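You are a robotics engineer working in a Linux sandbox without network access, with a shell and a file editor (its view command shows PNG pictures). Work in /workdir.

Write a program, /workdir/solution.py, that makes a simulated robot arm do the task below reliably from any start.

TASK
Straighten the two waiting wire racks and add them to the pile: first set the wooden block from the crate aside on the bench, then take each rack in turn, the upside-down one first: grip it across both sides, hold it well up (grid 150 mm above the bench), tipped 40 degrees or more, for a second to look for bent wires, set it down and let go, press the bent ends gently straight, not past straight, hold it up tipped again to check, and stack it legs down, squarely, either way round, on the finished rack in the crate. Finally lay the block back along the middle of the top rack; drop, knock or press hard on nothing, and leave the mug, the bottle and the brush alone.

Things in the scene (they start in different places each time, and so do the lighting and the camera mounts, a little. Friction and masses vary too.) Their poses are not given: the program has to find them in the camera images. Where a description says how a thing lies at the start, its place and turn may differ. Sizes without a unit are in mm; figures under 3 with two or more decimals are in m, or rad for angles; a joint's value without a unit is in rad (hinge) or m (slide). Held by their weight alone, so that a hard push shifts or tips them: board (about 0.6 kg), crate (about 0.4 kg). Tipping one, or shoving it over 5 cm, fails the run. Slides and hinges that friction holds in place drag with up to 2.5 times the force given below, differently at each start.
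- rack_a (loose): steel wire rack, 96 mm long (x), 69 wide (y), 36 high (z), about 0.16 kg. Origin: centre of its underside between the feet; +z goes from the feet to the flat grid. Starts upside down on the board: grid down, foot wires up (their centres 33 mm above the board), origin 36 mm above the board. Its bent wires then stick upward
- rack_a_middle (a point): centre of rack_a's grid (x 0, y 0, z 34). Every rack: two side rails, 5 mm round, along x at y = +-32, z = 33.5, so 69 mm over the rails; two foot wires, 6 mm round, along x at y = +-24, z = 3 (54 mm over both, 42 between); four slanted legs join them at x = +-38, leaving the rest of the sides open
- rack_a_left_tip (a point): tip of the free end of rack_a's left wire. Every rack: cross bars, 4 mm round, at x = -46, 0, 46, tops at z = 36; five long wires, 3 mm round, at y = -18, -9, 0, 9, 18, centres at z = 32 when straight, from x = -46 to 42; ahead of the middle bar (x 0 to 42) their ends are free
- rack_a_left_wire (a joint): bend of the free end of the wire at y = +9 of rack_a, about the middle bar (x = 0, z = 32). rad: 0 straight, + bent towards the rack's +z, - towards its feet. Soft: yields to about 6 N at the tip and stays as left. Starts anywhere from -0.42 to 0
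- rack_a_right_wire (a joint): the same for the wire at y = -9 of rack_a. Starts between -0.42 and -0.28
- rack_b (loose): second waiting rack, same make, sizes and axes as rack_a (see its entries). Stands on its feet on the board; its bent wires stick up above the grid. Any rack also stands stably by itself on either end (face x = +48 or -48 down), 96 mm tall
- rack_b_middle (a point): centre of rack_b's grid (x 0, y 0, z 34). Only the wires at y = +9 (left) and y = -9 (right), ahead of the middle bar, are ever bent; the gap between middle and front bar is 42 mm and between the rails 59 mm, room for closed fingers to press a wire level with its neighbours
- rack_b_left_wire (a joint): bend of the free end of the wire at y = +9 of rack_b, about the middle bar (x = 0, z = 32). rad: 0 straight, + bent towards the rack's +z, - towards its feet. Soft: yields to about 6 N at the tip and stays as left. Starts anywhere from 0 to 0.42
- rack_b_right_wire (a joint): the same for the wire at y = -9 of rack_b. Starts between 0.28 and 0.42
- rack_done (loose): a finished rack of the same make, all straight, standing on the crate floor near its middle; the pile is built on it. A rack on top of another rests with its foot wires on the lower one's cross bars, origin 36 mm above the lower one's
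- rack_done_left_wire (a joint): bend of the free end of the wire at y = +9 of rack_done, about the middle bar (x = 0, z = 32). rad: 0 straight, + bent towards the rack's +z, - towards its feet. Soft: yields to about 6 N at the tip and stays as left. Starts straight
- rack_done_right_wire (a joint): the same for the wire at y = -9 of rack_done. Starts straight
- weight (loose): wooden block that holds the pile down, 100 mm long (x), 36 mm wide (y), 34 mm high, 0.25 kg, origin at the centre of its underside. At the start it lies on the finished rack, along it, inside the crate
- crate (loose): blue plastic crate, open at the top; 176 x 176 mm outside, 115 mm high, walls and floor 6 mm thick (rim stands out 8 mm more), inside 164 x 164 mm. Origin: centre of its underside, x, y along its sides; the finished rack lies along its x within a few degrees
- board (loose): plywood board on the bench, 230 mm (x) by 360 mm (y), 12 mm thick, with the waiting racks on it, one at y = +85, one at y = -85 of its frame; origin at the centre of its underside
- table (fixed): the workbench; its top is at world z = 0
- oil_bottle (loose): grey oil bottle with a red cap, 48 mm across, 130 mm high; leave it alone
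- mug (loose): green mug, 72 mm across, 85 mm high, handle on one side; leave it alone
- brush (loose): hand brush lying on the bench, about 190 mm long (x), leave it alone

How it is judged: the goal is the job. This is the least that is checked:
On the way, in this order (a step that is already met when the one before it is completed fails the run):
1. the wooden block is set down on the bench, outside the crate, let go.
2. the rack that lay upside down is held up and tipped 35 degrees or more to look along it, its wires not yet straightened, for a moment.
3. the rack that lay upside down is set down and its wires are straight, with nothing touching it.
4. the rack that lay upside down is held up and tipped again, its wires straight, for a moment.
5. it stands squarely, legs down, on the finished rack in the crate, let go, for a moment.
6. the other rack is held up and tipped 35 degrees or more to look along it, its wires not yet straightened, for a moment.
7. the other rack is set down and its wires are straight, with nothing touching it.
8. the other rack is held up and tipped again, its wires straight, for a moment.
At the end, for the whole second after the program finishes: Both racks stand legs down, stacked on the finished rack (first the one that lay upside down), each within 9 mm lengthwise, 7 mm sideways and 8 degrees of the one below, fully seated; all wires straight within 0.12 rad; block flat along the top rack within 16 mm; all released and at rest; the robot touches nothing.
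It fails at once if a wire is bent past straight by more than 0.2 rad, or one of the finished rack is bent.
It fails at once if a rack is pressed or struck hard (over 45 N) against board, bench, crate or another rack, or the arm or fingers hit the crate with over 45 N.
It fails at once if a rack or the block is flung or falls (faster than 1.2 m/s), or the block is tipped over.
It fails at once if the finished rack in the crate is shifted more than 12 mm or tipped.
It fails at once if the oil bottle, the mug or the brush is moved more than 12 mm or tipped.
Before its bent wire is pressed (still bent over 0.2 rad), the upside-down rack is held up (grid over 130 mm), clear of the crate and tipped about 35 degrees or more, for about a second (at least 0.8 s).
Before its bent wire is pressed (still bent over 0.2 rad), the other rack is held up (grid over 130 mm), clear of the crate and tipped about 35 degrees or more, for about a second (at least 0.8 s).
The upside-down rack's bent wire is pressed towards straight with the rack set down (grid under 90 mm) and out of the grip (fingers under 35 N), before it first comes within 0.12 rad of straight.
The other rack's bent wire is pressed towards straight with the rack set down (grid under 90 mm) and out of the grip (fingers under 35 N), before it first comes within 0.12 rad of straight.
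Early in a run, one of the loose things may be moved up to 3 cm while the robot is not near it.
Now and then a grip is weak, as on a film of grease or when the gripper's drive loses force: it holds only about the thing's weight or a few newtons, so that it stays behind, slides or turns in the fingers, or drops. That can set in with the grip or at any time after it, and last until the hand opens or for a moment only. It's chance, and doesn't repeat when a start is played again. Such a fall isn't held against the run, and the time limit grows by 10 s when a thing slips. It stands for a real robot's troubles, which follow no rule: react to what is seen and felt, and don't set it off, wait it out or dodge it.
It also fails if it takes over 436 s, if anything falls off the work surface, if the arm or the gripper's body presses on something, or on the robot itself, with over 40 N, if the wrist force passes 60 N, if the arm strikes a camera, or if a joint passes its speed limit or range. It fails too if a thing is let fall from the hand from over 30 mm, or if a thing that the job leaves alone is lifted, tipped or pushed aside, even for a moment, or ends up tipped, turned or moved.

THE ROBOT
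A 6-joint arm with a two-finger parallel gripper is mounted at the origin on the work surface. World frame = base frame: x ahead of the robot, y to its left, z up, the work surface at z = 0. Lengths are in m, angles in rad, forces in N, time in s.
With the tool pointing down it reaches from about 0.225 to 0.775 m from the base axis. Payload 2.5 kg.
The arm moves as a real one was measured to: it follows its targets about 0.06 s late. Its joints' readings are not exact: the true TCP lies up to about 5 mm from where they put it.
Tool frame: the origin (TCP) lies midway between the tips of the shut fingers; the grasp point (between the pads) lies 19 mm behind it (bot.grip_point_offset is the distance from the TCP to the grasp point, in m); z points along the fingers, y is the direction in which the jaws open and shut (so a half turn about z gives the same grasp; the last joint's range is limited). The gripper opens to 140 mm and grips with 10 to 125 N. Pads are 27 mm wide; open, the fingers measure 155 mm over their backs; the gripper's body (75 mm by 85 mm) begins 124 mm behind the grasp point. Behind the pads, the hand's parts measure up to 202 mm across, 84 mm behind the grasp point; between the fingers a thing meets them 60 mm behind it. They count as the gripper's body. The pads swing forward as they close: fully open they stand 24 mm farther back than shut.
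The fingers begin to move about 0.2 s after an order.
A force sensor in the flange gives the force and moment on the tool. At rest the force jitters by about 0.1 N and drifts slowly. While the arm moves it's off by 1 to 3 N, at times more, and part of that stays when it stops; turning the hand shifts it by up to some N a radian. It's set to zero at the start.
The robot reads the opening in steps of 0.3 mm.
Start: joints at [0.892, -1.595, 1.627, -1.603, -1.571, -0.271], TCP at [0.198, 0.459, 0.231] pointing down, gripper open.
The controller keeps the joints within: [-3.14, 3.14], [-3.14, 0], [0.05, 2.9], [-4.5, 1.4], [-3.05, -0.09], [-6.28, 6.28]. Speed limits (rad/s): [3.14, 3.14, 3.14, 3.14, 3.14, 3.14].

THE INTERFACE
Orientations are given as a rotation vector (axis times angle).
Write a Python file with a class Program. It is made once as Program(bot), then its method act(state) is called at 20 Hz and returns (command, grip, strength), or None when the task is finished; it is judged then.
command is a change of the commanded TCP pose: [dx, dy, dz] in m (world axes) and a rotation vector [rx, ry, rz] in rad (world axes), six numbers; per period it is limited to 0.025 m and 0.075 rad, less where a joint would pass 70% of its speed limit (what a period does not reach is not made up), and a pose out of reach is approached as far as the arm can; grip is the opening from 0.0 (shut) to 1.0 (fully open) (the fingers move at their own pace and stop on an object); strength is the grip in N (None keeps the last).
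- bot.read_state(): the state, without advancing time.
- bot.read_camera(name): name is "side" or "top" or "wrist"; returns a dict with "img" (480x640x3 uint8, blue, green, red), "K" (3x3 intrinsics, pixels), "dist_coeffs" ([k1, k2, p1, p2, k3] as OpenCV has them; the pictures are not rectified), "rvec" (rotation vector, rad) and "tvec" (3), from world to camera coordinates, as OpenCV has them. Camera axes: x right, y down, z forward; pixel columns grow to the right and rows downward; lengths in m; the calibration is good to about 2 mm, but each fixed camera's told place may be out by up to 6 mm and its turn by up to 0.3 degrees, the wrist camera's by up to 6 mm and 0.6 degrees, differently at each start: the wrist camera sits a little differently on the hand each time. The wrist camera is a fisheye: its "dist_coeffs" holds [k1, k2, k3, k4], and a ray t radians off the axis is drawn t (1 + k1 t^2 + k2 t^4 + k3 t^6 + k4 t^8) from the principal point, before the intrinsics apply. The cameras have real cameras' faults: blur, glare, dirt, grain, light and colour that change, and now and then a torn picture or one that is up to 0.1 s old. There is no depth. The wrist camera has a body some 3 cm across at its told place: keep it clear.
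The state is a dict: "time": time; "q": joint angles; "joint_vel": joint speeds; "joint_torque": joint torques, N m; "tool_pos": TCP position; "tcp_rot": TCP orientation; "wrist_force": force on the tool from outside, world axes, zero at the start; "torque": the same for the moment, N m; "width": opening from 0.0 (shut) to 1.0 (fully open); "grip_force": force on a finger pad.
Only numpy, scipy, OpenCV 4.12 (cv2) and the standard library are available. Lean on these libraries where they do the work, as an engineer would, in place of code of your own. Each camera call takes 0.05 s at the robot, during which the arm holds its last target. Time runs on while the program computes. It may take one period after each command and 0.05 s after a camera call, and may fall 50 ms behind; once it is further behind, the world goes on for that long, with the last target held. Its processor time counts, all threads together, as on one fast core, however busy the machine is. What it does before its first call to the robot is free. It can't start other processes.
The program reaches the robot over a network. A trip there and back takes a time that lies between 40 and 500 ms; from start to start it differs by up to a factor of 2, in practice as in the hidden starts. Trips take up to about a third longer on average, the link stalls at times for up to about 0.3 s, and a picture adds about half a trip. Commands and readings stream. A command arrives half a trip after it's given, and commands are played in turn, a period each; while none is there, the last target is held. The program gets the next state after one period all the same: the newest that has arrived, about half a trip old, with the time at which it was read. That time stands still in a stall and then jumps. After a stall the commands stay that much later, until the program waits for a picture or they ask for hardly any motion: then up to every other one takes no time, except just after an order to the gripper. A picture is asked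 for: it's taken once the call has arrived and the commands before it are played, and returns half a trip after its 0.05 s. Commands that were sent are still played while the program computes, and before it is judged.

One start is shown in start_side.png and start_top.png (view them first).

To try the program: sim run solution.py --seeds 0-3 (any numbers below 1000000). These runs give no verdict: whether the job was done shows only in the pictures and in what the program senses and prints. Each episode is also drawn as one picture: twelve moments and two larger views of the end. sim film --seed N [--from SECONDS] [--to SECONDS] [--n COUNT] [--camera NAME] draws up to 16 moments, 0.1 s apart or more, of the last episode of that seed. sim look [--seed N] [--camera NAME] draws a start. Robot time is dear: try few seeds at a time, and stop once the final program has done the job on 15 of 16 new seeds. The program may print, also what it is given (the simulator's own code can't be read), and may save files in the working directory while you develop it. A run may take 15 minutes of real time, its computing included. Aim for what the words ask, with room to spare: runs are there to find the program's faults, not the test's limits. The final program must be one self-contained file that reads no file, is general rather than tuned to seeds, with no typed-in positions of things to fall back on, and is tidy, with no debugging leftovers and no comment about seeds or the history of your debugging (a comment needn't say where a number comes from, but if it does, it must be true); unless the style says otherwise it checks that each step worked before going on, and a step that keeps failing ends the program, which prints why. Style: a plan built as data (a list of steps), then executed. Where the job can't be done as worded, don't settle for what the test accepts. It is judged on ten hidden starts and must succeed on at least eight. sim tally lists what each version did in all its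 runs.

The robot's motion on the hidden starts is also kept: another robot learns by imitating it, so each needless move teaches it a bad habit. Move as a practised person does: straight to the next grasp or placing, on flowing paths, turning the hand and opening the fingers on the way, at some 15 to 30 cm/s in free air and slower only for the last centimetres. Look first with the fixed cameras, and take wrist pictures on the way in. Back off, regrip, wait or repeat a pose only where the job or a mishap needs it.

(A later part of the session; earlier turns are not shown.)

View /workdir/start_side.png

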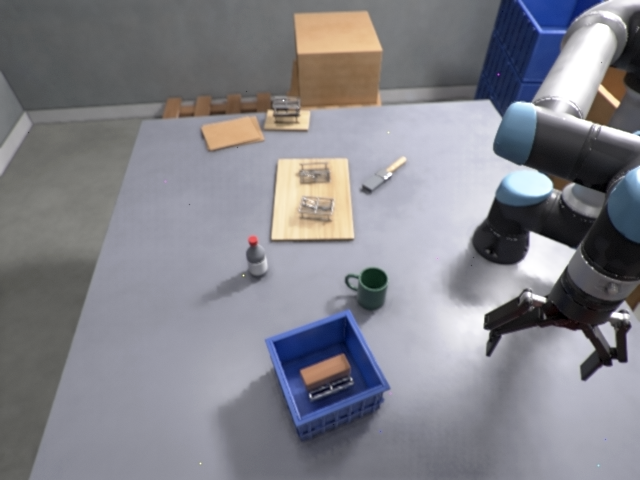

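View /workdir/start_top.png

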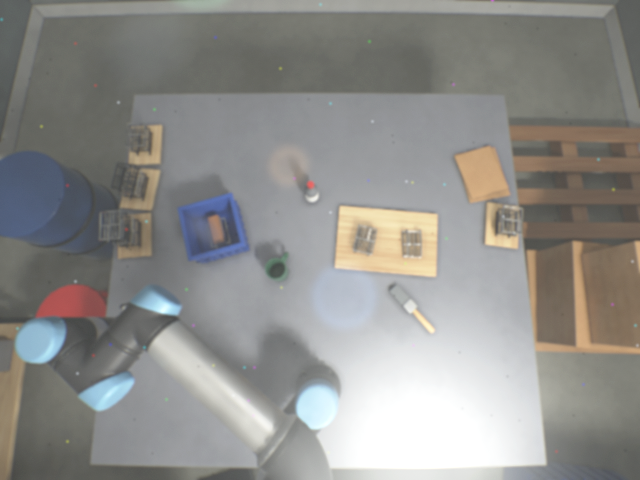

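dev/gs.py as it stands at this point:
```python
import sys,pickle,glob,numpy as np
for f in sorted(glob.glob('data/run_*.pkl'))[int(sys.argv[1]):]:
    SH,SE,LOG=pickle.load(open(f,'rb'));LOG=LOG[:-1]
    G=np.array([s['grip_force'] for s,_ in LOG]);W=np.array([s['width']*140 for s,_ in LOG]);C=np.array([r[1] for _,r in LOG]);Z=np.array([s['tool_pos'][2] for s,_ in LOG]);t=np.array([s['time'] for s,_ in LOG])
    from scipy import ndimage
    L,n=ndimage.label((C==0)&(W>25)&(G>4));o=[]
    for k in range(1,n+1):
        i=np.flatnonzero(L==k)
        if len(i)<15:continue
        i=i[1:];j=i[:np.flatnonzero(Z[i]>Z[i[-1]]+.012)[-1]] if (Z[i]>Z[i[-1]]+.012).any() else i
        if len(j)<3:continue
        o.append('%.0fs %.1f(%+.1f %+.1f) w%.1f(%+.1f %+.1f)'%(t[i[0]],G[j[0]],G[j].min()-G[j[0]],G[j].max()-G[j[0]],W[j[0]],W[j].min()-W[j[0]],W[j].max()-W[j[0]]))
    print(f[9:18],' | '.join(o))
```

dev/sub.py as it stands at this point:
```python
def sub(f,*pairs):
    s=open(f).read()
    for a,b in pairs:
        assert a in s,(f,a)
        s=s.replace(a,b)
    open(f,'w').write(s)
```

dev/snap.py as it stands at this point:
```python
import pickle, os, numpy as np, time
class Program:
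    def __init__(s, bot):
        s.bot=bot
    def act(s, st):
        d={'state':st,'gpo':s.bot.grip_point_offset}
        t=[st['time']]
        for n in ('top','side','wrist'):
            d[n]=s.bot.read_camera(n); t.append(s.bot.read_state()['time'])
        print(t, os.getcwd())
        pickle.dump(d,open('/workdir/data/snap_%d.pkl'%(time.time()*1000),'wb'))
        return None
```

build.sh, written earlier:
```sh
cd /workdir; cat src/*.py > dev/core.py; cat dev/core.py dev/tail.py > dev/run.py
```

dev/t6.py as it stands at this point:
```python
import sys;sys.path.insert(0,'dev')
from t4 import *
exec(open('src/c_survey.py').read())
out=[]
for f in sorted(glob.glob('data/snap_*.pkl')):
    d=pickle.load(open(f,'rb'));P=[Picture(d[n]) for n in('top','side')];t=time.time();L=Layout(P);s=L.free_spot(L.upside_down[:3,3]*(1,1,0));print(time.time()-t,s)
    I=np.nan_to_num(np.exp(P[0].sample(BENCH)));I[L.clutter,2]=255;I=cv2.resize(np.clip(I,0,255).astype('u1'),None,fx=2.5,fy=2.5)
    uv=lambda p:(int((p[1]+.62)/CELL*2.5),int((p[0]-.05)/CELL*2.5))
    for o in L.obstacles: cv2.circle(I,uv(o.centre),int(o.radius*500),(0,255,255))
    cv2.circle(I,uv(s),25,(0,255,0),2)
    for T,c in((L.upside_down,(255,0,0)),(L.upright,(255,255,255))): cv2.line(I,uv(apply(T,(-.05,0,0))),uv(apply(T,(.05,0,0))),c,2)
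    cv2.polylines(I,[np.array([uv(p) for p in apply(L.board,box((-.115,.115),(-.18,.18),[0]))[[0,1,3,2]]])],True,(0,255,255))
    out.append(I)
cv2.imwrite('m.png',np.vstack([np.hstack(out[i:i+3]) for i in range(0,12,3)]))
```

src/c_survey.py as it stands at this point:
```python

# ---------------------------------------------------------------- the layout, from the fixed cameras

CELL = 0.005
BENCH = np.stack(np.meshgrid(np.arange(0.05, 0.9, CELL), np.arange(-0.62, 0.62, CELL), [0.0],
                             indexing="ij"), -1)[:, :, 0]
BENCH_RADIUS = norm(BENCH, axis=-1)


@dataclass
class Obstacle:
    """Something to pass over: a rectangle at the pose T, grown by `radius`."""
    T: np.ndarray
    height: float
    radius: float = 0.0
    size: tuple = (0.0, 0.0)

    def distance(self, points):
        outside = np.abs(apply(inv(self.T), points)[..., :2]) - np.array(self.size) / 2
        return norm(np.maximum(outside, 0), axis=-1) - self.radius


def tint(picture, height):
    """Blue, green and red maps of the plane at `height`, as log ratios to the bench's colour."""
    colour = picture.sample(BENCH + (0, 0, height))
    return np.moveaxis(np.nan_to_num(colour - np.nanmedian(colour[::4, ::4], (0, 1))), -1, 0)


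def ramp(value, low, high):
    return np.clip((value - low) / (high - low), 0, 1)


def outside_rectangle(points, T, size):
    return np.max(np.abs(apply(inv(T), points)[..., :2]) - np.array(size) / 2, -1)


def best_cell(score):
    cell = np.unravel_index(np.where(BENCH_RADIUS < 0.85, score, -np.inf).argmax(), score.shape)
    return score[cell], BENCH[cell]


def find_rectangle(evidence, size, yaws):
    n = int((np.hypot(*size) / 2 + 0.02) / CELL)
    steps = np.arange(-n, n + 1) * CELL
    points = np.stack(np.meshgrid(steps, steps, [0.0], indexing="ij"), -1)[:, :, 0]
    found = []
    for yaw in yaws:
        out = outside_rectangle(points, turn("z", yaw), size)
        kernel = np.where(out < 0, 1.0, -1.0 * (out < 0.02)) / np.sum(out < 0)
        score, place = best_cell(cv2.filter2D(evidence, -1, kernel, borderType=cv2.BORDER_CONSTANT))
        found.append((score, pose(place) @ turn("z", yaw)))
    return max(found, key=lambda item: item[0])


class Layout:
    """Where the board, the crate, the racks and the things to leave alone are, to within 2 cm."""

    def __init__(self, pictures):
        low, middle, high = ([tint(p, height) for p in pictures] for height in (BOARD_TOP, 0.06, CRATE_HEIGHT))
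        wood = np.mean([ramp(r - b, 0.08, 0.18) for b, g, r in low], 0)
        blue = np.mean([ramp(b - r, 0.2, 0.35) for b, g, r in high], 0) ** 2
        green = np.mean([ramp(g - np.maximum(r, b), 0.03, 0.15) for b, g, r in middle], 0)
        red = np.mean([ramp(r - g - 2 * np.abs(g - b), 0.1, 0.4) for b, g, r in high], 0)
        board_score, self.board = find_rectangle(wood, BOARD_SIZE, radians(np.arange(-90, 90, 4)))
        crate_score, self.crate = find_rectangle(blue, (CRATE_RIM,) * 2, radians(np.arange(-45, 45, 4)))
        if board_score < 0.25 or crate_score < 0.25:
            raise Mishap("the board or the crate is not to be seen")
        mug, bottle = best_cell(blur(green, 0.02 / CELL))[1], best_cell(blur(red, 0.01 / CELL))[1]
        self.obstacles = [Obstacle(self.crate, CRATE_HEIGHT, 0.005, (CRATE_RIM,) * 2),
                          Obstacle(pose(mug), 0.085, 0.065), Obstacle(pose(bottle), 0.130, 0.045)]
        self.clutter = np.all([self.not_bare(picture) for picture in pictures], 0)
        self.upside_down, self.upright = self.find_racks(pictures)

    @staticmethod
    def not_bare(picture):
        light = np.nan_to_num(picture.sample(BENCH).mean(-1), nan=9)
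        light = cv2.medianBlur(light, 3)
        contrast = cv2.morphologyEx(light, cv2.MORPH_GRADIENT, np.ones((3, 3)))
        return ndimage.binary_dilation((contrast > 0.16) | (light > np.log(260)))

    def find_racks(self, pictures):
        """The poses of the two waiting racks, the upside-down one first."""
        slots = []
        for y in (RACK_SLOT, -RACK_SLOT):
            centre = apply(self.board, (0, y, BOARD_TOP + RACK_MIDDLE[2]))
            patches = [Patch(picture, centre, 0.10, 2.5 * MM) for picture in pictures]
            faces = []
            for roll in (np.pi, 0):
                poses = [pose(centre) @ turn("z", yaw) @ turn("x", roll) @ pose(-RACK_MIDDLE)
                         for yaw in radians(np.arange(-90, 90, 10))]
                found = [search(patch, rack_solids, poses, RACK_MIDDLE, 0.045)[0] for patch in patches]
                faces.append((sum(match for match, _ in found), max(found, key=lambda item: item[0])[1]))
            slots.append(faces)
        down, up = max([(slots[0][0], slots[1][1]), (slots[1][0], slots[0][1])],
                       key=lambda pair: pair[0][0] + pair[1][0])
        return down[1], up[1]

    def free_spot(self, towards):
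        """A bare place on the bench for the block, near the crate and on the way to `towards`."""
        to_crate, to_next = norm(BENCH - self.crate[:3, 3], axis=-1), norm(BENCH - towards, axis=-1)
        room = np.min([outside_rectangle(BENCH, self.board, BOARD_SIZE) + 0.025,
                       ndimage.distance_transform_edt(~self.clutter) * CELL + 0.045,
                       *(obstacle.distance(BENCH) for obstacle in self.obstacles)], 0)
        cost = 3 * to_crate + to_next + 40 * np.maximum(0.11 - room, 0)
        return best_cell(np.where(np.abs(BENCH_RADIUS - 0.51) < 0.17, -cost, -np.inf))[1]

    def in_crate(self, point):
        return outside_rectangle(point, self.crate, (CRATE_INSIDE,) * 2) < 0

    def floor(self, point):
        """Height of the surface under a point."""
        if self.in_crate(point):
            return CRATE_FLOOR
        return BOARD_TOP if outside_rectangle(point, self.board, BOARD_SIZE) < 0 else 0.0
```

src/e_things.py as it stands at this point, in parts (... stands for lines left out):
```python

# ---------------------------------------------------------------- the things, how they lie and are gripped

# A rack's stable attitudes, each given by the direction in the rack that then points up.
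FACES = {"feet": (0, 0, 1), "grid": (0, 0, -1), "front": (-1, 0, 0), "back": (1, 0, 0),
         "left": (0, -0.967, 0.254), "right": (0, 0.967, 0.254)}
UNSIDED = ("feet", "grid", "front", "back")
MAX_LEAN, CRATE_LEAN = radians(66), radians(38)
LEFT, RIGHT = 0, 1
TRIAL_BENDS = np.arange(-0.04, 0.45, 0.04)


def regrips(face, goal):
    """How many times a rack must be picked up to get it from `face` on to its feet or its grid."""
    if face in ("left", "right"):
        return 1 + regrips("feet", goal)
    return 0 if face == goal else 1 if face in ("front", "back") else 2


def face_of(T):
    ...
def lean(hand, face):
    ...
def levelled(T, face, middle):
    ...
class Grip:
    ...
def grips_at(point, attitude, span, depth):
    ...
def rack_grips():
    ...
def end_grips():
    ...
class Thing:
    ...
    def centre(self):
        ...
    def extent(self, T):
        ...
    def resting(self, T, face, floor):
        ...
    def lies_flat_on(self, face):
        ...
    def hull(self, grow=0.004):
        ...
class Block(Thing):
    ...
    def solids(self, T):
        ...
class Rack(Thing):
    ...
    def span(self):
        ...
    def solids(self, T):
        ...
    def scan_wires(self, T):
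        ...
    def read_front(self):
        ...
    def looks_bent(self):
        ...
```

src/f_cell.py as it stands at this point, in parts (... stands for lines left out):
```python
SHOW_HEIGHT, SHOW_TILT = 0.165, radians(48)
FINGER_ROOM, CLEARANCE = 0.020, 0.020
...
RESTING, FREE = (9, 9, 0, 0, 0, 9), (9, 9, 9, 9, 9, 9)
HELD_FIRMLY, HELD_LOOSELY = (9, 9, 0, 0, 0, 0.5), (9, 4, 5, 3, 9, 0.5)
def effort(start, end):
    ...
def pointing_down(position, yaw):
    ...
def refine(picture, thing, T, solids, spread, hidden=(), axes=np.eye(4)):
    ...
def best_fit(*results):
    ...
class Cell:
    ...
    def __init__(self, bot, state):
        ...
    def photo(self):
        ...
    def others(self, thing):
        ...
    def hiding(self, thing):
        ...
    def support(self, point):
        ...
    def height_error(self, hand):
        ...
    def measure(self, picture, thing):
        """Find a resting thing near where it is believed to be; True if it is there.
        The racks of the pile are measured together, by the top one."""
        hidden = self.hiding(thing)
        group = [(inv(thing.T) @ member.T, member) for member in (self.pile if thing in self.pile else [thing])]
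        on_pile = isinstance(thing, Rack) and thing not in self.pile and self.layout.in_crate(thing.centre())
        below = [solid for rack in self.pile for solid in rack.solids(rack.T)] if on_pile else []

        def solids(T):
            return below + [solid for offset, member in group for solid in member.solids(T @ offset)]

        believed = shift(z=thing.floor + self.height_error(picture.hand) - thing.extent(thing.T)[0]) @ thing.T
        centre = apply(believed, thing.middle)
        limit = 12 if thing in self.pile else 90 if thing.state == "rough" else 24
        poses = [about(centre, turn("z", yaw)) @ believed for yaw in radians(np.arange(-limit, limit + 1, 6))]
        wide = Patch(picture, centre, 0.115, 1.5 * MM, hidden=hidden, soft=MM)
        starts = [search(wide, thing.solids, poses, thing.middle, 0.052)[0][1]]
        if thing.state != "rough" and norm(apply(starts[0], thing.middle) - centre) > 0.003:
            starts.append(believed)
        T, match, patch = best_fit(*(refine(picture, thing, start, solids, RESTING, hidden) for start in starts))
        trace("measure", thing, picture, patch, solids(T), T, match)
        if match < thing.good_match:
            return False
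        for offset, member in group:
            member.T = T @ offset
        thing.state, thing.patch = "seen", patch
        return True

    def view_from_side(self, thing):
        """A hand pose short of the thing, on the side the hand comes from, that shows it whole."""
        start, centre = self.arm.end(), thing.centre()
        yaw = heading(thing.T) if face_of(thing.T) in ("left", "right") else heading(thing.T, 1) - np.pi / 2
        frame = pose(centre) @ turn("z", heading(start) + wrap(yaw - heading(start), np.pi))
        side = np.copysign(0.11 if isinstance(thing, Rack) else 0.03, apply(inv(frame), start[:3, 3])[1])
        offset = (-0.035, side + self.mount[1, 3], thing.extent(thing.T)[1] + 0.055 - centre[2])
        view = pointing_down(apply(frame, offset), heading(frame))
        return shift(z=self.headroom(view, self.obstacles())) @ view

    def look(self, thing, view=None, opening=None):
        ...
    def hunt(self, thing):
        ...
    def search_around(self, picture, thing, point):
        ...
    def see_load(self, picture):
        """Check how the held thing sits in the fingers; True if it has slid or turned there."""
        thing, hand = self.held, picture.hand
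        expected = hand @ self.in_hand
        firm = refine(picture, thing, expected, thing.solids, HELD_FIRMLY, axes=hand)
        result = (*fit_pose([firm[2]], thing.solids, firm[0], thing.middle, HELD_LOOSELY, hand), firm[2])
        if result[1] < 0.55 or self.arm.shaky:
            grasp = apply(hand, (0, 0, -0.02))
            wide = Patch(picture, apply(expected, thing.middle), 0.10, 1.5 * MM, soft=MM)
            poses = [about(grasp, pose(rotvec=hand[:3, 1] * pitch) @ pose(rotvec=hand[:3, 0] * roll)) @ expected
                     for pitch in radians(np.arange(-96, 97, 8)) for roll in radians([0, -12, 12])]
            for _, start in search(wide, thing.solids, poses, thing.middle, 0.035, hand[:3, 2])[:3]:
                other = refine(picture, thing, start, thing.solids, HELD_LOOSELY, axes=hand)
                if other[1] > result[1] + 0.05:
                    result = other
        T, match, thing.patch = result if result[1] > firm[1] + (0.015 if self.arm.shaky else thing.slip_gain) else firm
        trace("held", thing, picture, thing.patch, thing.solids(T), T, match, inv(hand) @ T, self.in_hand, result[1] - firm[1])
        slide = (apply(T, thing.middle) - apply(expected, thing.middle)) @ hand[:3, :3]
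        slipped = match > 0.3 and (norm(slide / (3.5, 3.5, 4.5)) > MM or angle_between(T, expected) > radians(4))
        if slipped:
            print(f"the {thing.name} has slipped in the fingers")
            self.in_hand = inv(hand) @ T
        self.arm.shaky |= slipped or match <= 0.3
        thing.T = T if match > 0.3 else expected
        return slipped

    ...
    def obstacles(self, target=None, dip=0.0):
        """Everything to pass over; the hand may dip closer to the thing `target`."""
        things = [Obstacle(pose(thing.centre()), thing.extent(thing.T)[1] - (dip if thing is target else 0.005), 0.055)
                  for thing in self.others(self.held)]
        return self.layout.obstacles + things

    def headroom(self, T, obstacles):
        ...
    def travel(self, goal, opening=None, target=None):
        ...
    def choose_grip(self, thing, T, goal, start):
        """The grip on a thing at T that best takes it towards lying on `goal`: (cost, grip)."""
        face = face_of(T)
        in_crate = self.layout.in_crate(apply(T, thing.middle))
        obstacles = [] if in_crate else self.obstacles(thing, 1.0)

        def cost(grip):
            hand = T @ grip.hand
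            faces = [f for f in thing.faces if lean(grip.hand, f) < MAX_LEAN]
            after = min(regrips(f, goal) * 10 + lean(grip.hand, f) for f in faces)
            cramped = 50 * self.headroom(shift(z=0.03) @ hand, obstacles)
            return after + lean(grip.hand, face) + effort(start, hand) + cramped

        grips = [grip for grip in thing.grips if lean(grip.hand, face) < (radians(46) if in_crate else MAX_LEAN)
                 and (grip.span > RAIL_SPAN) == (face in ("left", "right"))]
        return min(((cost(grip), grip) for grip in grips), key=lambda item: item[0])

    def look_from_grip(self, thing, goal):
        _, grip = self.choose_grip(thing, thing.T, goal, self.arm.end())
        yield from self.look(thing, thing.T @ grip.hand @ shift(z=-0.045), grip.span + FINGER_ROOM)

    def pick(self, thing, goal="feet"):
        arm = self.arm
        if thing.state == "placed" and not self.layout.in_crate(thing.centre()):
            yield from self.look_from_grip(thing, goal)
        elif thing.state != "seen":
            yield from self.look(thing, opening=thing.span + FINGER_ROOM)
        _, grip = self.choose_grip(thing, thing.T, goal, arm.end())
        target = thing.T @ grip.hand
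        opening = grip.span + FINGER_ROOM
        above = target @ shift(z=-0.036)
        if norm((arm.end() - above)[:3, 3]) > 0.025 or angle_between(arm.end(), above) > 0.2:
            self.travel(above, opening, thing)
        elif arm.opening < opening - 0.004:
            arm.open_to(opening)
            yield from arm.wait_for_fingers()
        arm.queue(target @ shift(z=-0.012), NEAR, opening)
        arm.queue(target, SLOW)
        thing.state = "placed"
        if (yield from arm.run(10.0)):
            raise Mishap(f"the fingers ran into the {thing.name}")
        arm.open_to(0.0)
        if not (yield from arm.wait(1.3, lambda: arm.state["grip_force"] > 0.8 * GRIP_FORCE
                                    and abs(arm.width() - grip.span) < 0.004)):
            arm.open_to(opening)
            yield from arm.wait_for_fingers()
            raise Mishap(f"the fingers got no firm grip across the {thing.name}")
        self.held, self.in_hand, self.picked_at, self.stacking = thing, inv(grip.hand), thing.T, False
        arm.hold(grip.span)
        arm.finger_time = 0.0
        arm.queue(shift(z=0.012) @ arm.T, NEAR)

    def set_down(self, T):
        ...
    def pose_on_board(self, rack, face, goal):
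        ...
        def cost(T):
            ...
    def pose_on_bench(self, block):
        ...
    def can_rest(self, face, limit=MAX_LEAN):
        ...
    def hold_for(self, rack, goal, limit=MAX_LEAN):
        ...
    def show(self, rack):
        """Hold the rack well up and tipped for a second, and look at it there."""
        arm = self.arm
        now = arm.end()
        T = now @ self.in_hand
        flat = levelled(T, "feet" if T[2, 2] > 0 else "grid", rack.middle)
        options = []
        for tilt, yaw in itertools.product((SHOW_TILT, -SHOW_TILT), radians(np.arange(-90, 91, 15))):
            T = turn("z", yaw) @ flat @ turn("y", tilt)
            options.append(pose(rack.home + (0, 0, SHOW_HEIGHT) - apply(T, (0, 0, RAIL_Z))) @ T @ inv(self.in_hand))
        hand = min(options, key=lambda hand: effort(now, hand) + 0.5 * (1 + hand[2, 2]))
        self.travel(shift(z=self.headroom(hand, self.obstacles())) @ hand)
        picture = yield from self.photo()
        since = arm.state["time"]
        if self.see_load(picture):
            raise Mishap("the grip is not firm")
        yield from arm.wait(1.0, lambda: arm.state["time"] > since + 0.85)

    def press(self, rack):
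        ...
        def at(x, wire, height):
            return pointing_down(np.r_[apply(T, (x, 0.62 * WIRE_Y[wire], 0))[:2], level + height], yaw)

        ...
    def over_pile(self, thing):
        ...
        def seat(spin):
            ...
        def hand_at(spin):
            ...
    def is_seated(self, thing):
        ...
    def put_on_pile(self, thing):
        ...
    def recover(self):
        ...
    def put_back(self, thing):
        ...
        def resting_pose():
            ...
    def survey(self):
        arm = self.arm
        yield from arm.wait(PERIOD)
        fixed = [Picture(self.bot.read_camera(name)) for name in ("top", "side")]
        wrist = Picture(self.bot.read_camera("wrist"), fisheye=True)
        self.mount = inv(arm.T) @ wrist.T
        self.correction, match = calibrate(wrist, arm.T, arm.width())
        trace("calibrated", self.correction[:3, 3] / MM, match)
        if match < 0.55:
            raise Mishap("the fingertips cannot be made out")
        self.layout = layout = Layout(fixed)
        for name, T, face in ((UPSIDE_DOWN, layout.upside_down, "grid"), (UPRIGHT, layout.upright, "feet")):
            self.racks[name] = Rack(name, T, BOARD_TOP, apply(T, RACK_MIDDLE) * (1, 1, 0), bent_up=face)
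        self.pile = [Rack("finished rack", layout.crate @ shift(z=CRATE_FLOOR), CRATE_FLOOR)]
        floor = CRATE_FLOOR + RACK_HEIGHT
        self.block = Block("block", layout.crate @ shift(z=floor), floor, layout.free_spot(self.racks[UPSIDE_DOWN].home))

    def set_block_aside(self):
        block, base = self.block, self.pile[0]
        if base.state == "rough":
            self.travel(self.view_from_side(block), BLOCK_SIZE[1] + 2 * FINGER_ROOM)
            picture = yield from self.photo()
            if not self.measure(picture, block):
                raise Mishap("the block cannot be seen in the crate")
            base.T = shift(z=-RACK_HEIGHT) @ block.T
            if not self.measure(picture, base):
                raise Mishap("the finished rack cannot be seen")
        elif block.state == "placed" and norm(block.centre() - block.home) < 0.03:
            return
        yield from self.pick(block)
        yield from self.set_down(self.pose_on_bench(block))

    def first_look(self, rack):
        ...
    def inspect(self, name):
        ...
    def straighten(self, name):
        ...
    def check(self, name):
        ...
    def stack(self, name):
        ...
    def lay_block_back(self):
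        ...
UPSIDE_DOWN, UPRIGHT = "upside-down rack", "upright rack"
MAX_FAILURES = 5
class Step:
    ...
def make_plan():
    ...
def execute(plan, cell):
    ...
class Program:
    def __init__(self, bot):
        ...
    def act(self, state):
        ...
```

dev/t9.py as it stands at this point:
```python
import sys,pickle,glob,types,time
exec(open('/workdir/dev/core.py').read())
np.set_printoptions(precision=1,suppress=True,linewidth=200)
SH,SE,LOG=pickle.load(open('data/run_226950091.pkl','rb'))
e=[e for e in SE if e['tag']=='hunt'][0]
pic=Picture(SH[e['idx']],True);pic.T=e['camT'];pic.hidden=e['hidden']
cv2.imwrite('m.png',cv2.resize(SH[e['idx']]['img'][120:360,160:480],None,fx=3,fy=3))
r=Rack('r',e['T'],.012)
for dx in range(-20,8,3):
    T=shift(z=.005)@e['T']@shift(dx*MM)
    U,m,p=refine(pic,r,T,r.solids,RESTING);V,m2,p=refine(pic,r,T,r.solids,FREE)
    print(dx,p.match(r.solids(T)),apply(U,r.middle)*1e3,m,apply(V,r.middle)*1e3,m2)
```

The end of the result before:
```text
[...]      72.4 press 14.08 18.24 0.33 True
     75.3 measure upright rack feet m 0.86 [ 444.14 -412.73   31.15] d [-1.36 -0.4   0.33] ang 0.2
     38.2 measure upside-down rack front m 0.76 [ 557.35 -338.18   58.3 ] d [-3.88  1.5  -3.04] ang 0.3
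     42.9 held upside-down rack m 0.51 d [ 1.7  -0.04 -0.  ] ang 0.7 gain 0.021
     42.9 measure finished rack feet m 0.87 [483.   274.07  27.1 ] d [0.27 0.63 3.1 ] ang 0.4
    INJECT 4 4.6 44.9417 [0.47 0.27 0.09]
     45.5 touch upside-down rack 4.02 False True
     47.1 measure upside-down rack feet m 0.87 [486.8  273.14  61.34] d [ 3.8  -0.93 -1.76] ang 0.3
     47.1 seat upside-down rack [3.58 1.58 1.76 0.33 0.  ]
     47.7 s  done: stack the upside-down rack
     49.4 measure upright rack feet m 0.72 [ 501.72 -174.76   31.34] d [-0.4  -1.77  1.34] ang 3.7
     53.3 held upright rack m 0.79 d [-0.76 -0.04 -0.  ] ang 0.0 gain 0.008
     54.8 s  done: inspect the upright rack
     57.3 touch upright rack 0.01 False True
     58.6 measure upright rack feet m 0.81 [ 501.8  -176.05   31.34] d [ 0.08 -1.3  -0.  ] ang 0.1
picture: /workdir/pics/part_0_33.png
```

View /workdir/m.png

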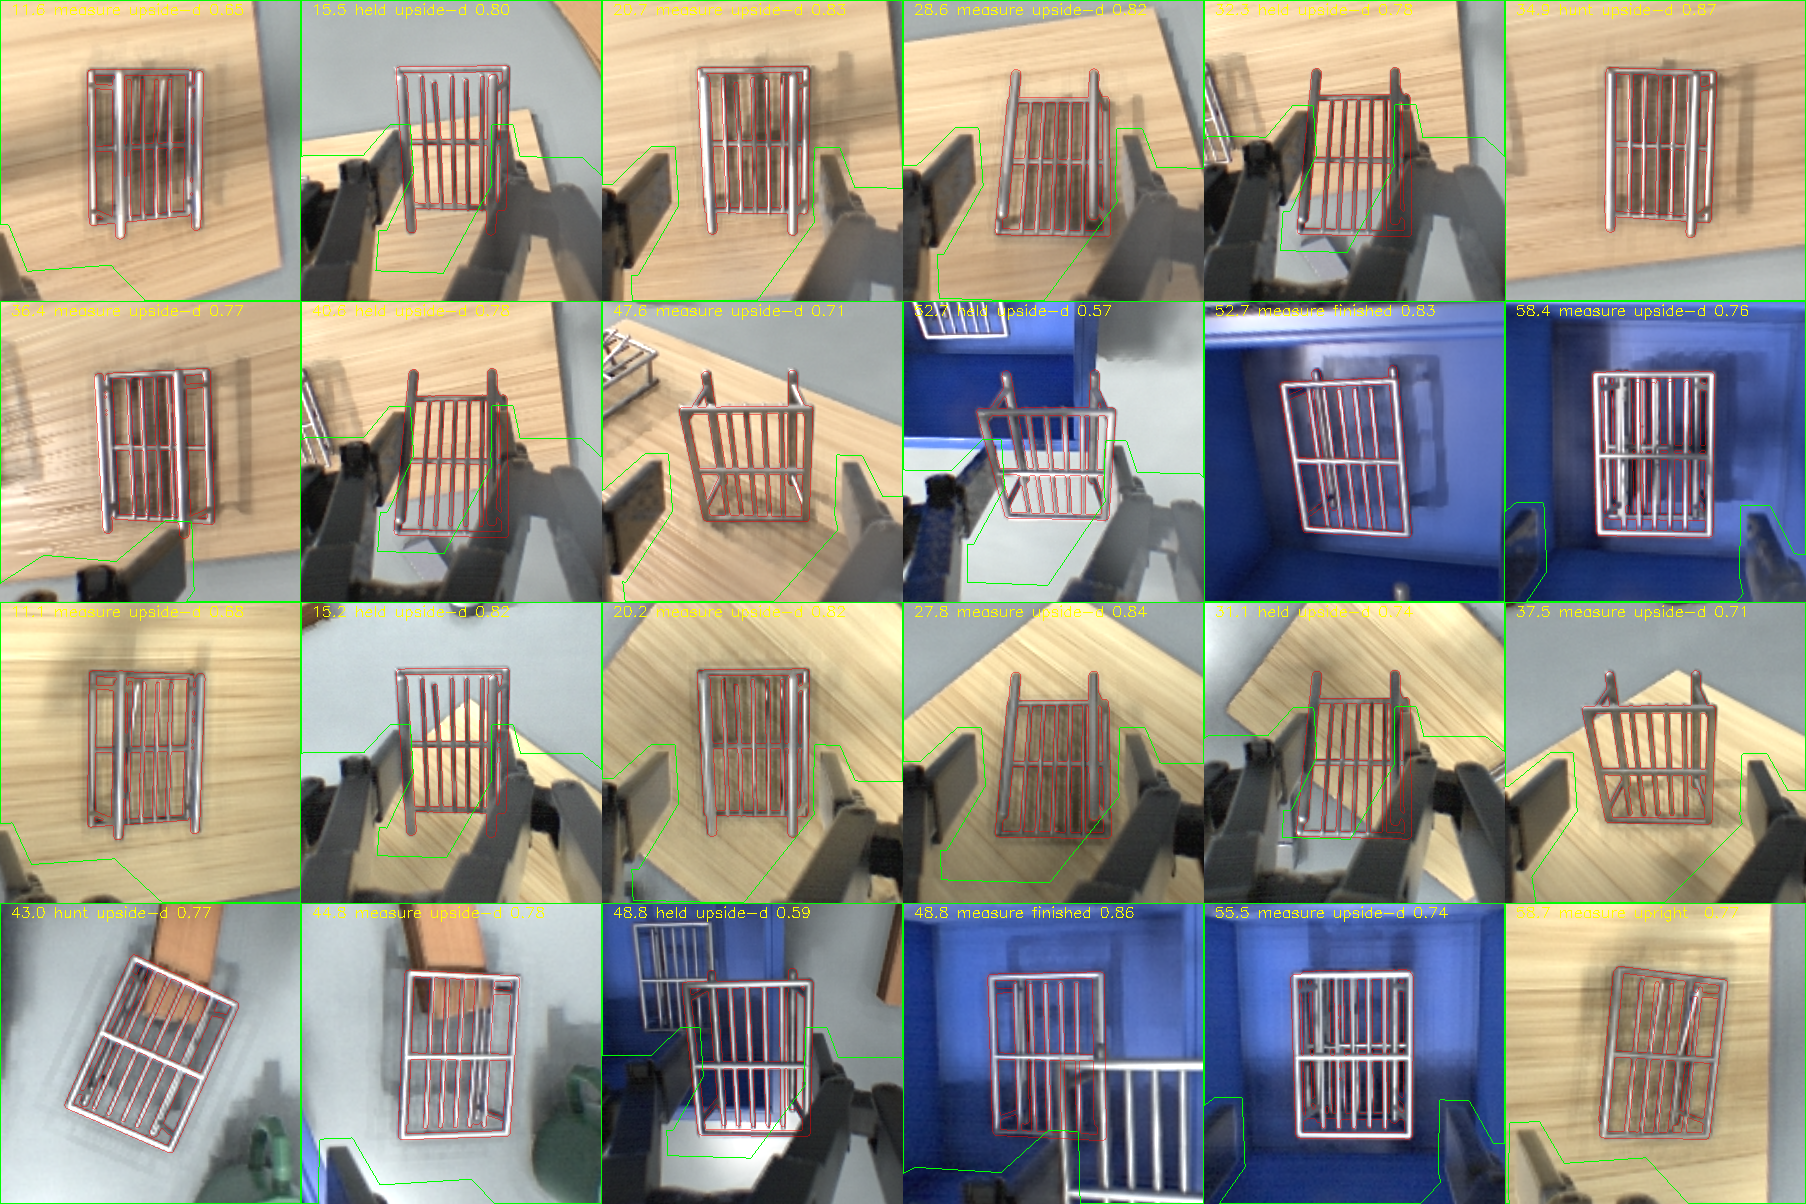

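```bash
cd /workdir; python3 dev/gs.py 19; python3 - <<'E'
import sys;sys.path.insert(0,'dev')
from sub import sub
sub('src/c_survey.py',
("board_score < 0.25 or crate_score < 0.25","board_score < 0.15 or crate_score < 0.1"),
('''        self.obstacles = [Obstacle(self.crate, CRATE_HEIGHT, 0.005, (CRATE_RIM,) * 2),
                          Obstacle(pose(mug), 0.085, 0.065), Obstacle(pose(bottle), 0.130, 0.045)]
''','''        self.bystanders = [Obstacle(pose(mug), 0.085, 0.065), Obstacle(pose(bottle), 0.130, 0.045)]
'''),
('''    @staticmethod
    def not_bare''','''    def obstacles(self):
        return [Obstacle(self.crate, CRATE_HEIGHT, 0.005, (CRATE_RIM,) * 2), *self.bystanders]

    @staticmethod
    def not_bare'''),("in self.obstacles)","in self.obstacles())"))
sub('src/e_things.py',
('''UNSIDED = ("feet", "grid", "front", "back")''','''SIDES, UNSIDED = ("left", "right"), ("feet", "grid", "front", "back")'''),
('''    if face in ("left", "right"):
        return 1''','''    if face in SIDES:
        return 1'''))
sub('src/f_cell.py',
("self.layout.obstacles + things","self.layout.obstacles() + things"),
('''        thing.state, thing.patch = "seen", patch
        return True
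''','''        if thing in self.pile:
            self.layout.crate = shift(z=-self.pile[0].T[2, 3]) @ self.pile[0].T
        thing.state, thing.patch = "seen", patch
        return True
'''),
('''face_of(thing.T) in ("left", "right") else''','''face_of(thing.T) in SIDES else'''),
('''(face in ("left", "right"))]''','''(face in SIDES)]'''),
('''    def pick(self, thing, goal="feet"):
        arm = self.arm
        if thing.state == "placed" and not self.layout.in_crate(thing.centre()):
            yield from self.look_from_grip(thing, goal)
        elif thing.state != "seen":
            yield from self.look(thing, opening=thing.span + FINGER_ROOM)
        _, grip''','''    def pick(self, thing, goal="feet"):
        """Find a thing and grip it across its sides, in a way that helps to get it on to `goal`."""
        for _ in range(3):
            if thing.state == "placed" and not self.layout.in_crate(thing.centre()):
                yield from self.look_from_grip(thing, goal)
            elif thing.state != "seen":
                yield from self.look(thing, opening=thing.span + FINGER_ROOM)
            on_its_side = face_of(thing.T) in SIDES
            yield from self.take(thing, goal)
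            if not on_its_side:
                return
            yield from self.set_down(self.pose_on_board(thing, "feet", goal))
        raise Mishap(f"the {thing.name} keeps falling on its side")

    def take(self, thing, goal):
        arm = self.arm
        _, grip'''),
('''        T = now @ self.in_hand
        flat = levelled(T, "feet" if T[2, 2] > 0 else "grid", rack.middle)
''','''        face = min(("feet", "grid"), key=lambda face: lean(inv(self.in_hand), face))
        flat = levelled(now @ self.in_hand, face, rack.middle)
'''),
("0.62 * WIRE_Y","0.58 * WIRE_Y"),
('''            print(f"the {thing.name} has slipped in the fingers")
            self.in_hand = inv(hand) @ T
''','''            print(f"the {thing.name} has slipped in the fingers")
        if slipped or (match > 0.45 and abs(slide[0]) > 0.002):
            self.in_hand = inv(hand) @ T
'''),
("if match < 0.55:\n            raise Mishap(\"the fingertips","if match < 0.45 or np.abs(self.correction[:3, 3]).max() > 0.010:\n            raise Mishap(\"the fingertips"),
(", floor, layout.free_spot(self.racks[UPSIDE_DOWN].home))",", floor)"),
('''                raise Mishap("the finished rack cannot be seen")
''','''                raise Mishap("the finished rack cannot be seen")
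            block.home = self.layout.free_spot(self.racks[UPSIDE_DOWN].home)
'''),
)
E
sh dev/build.sh; mkdir -p data/old; mv data/snap_* data/old/; sim run dev/snap.py --seeds 100-129 | grep -c ran
cat > dev/t6.py <<'E'
import pickle,glob,time
exec(open('dev/core.py').read())
np.set_printoptions(precision=2,suppress=True,linewidth=200)
_fr=find_rectangle;SC=[]
def find_rectangle(*a):
    r=_fr(*a);SC.append(r[0]);return r
out=[]
for f in sorted(glob.glob('data/snap_*.pkl')):
    d=pickle.load(open(f,'rb'));P=[Picture(d[n]) for n in('top','side')];L=Layout(P);s=L.free_spot(L.upside_down[:3,3]*(1,1,0))
    C,m=calibrate(Picture(d['wrist'],True),pose(d['state']['tool_pos'],d['state']['tcp_rot']),.14)
    print(len(out),np.array(SC[-2:]),C[:3,3]*1e3,round(float(m),2),s,L.crate[:2,3],min(o.distance(s) for o in L.obstacles()).round(3))
    I=np.nan_to_num(np.exp(P[0].sample(BENCH)));I=cv2.resize(np.clip(I,0,255).astype('u1'),None,fx=1.6,fy=1.6)
    uv=lambda p:(int((p[1]+.62)/CELL*1.6),int((p[0]-.05)/CELL*1.6))
    for o in L.bystanders: cv2.circle(I,uv(o.T[:3,3]),int(o.radius*320),(0,255,255))
    cv2.circle(I,uv(s),16,(0,255,0),1)
    for T,c in((L.upside_down,(255,0,0)),(L.upright,(0,0,255))): cv2.line(I,uv(apply(T,(-.05,0,0))),uv(apply(T,(.05,0,0))),c,1)
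    for T,a,b in((L.board,.115,.18),(L.crate,.088,.088)):cv2.polylines(I,[np.array([uv(p) for p in apply(T,box((-a,a),(-b,b),[0]))[[0,1,3,2]]])],True,(0,255,255))
    out.append(I)
cv2.imwrite('m.png',np.vstack([np.hstack(out[i:i+5]) for i in range(0,30,5)]))
E
python3 dev/t6.py
```

View /workdir/m.png

```text
227281753 6s 13.0(-0.3 +0.0) w35.6(+0.0 +0.0) | 14s 13.1(-0.2 +0.0) w53.2(+0.0 +0.0) | 31s 13.6(-0.2 +0.0) w53.2(+0.0 +0.0) | 40s 14.6(-0.1 +0.0) w68.0(+0.0 +0.0) | 52s 12.7(-0.2 +0.0) w68.0(+0.0 +0.0) | 68s 12.1(-0.2 +0.0) w68.2(+0.0 +0.0) | 81s 12.1(-0.3 +0.0) w35.6(+0.0 +0.0)
227281754 6s 11.8(-0.3 +0.0) w35.6(+0.0 +0.0) | 14s 12.5(-0.2 +0.0) w53.2(+0.0 +0.0) | 31s 13.7(-0.2 +0.0) w53.2(+0.0 +0.0) | 39s 13.7(-0.2 +0.0) w53.2(+0.0 +0.0) | 50s 14.5(-0.1 +0.0) w68.0(+0.0 +0.0) | 64s 11.5(-0.3 +0.0) w68.2(+0.0 +0.0) | 80s 11.6(-0.5 +0.0) w68.2(+0.0 +0.0) | 93s 10.8(-3.3 +0.0) w35.6(-0.3 +0.0) | 97s 10.8(-0.4 +0.0) w35.6(+0.0 +0.0)
227281761 6s 12.1(-0.4 +0.0) w35.6(+0.0 +0.0) | 14s 12.6(-0.2 +0.0) w53.2(+0.0 +0.0) | 30s 13.9(-0.2 +0.0) w53.2(+0.0 +0.0) | 40s 14.4(-0.2 +0.0) w68.0(+0.0 +0.0) | 48s 12.0(-0.3 +0.0) w68.2(+0.0 +0.0) | 61s 12.0(-0.2 +0.0) w68.2(+0.0 +0.0) | 77s 11.6(-0.2 +0.0) w68.2(+0.0 +0.0) | 91s 10.7(-0.5 +0.0) w35.6(+0.0 +0.0)
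30
0 [0.92 0.66] [ 0.57 -4.09 -1.63] 0.93 [0.52 0.15 0.  ] [0.5  0.37] 0.111
1 [0.87 0.62] [ 0.97  3.32 -4.89] 0.94 [0.55 0.16 0.  ] [0.53 0.38] 0.111
2 [0.92 0.68] [-0.13 -3.49  0.19] 0.9 [0.5  0.07 0.  ] [0.51 0.28] 0.113
3 [0.94 0.7 ] [-2.28 -2.6  -1.74] 0.87 [0.56 0.11 0.  ] [0.55 0.33] 0.112
4 [0.9  0.67] [ 0.06 -0.46  1.69] 0.91 [0.56 0.01 0.  ] [0.59 0.24] 0.11
5 [0.51 0.66] [ 1.58 -3.5  -0.01] 0.92 [0.53 0.13 0.  ] [0.53 0.35] 0.11
6 [0.91 0.64] [-0.39  0.67 -3.17] 0.86 [0.31 0.28 0.  ] [0.51 0.33] 0.11
7 [0.88 0.61] [-4.43  0.65  1.1 ] 0.92 [ 0.53 -0.01  0.  ] [0.52 0.3 ] 0.111
8 [0.89 0.63] [-5.51  1.29 -0.26] 0.92 [0.55 0.07 0.  ] [0.58 0.28] 0.11
9 [0.92 0.65] [ 1.26 -3.23 -4.91] 0.88 [0.53 0.17 0.  ] [0.51 0.38] 0.11
10 [0.84 0.62] [ 0.35 -4.12  1.31] 0.93 [0.56 0.06 0.  ] [0.57 0.28] 0.114
11 [0.9  0.66] [-0.48 -2.09 -0.54] 0.91 [0.56 0.06 0.  ] [0.53 0.27] 0.109
12 [0.9  0.66] [-2.46  0.49  0.53] 0.89 [0.54 0.12 0.  ] [0.55 0.34] 0.111
13 [0.92 0.7 ] [-0.66  4.99  0.55] 0.85 [0.53 0.1  0.  ] [0.53 0.32] 0.112
14 [0.89 0.66] [ 0.6  -1.13 -4.19] 0.86 [0.5  0.04 0.  ] [0.54 0.29] 0.114
15 [0.93 0.63] [ 1.25  4.17 -5.83] 0.88 [0.56 0.13 0.  ] [0.52 0.34] 0.111
16 [0.92 0.63] [ 3.62  5.25 -0.83] 0.9 [0.56 0.16 0.  ] [0.49 0.36] 0.114
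17 [0.93 0.69] [ 0.05  3.44 -5.64] 0.92 [0.56 0.07 0.  ] [0.52 0.29] 0.111
18 [0.91 0.66] [ 2.25  0.77 -3.14] 0.88 [0.53 0.11 0.  ] [0.53 0.35] 0.118
19 [0.92 0.69] [-1.17 -6.87  0.55] 0.85 [0.52 0.15 0.  ] [0.51 0.37] 0.111
20 [0.91 0.66] [ 3.55  1.47 -2.19] 0.88 [0.59 0.13 0.  ] [0.6  0.34] 0.111
21 [0.86 0.6 ] [-2.78  2.97  2.39] 0.91 [0.57 0.04 0.  ] [0.58 0.26] 0.113
22 [0.91 0.61] [-0.3  -0.63 -4.98] 0.81 [0.56 0.04 0.  ] [0.58 0.26] 0.117
23 [0.92 0.68] [ 1.29 -1.5   1.41] 0.92 [0.52 0.02 0.  ] [0.49 0.25] 0.11
24 [0.85 0.47] [ 0.14 -2.83 -3.67] 0.9 [0.55 0.12 0.  ] [0.51 0.33] 0.11
25 [0.89 0.56] [-1.25 -0.23 -0.95] 0.86 [0.51 0.11 0.  ] [0.47 0.35] 0.11
26 [0.88 0.67] [ 2.31 -0.83 -2.08] 0.92 [0.57 0.13 0.  ] [0.53 0.34] 0.111
27 [0.89 0.69] [ 2.93 -1.03 -3.29] 0.93 [0.51 0.06 0.  ] [0.53 0.28] 0.111
28 [0.92 0.7 ] [-2.75  3.92  0.73] 0.86 [0.56 0.17 0.  ] [0.56 0.38] 0.113
29 [0.93 0.68] [ 3.74 -2.76  0.16] 0.89 [0.55 0.12 0.  ] [0.53 0.34] 0.11
```

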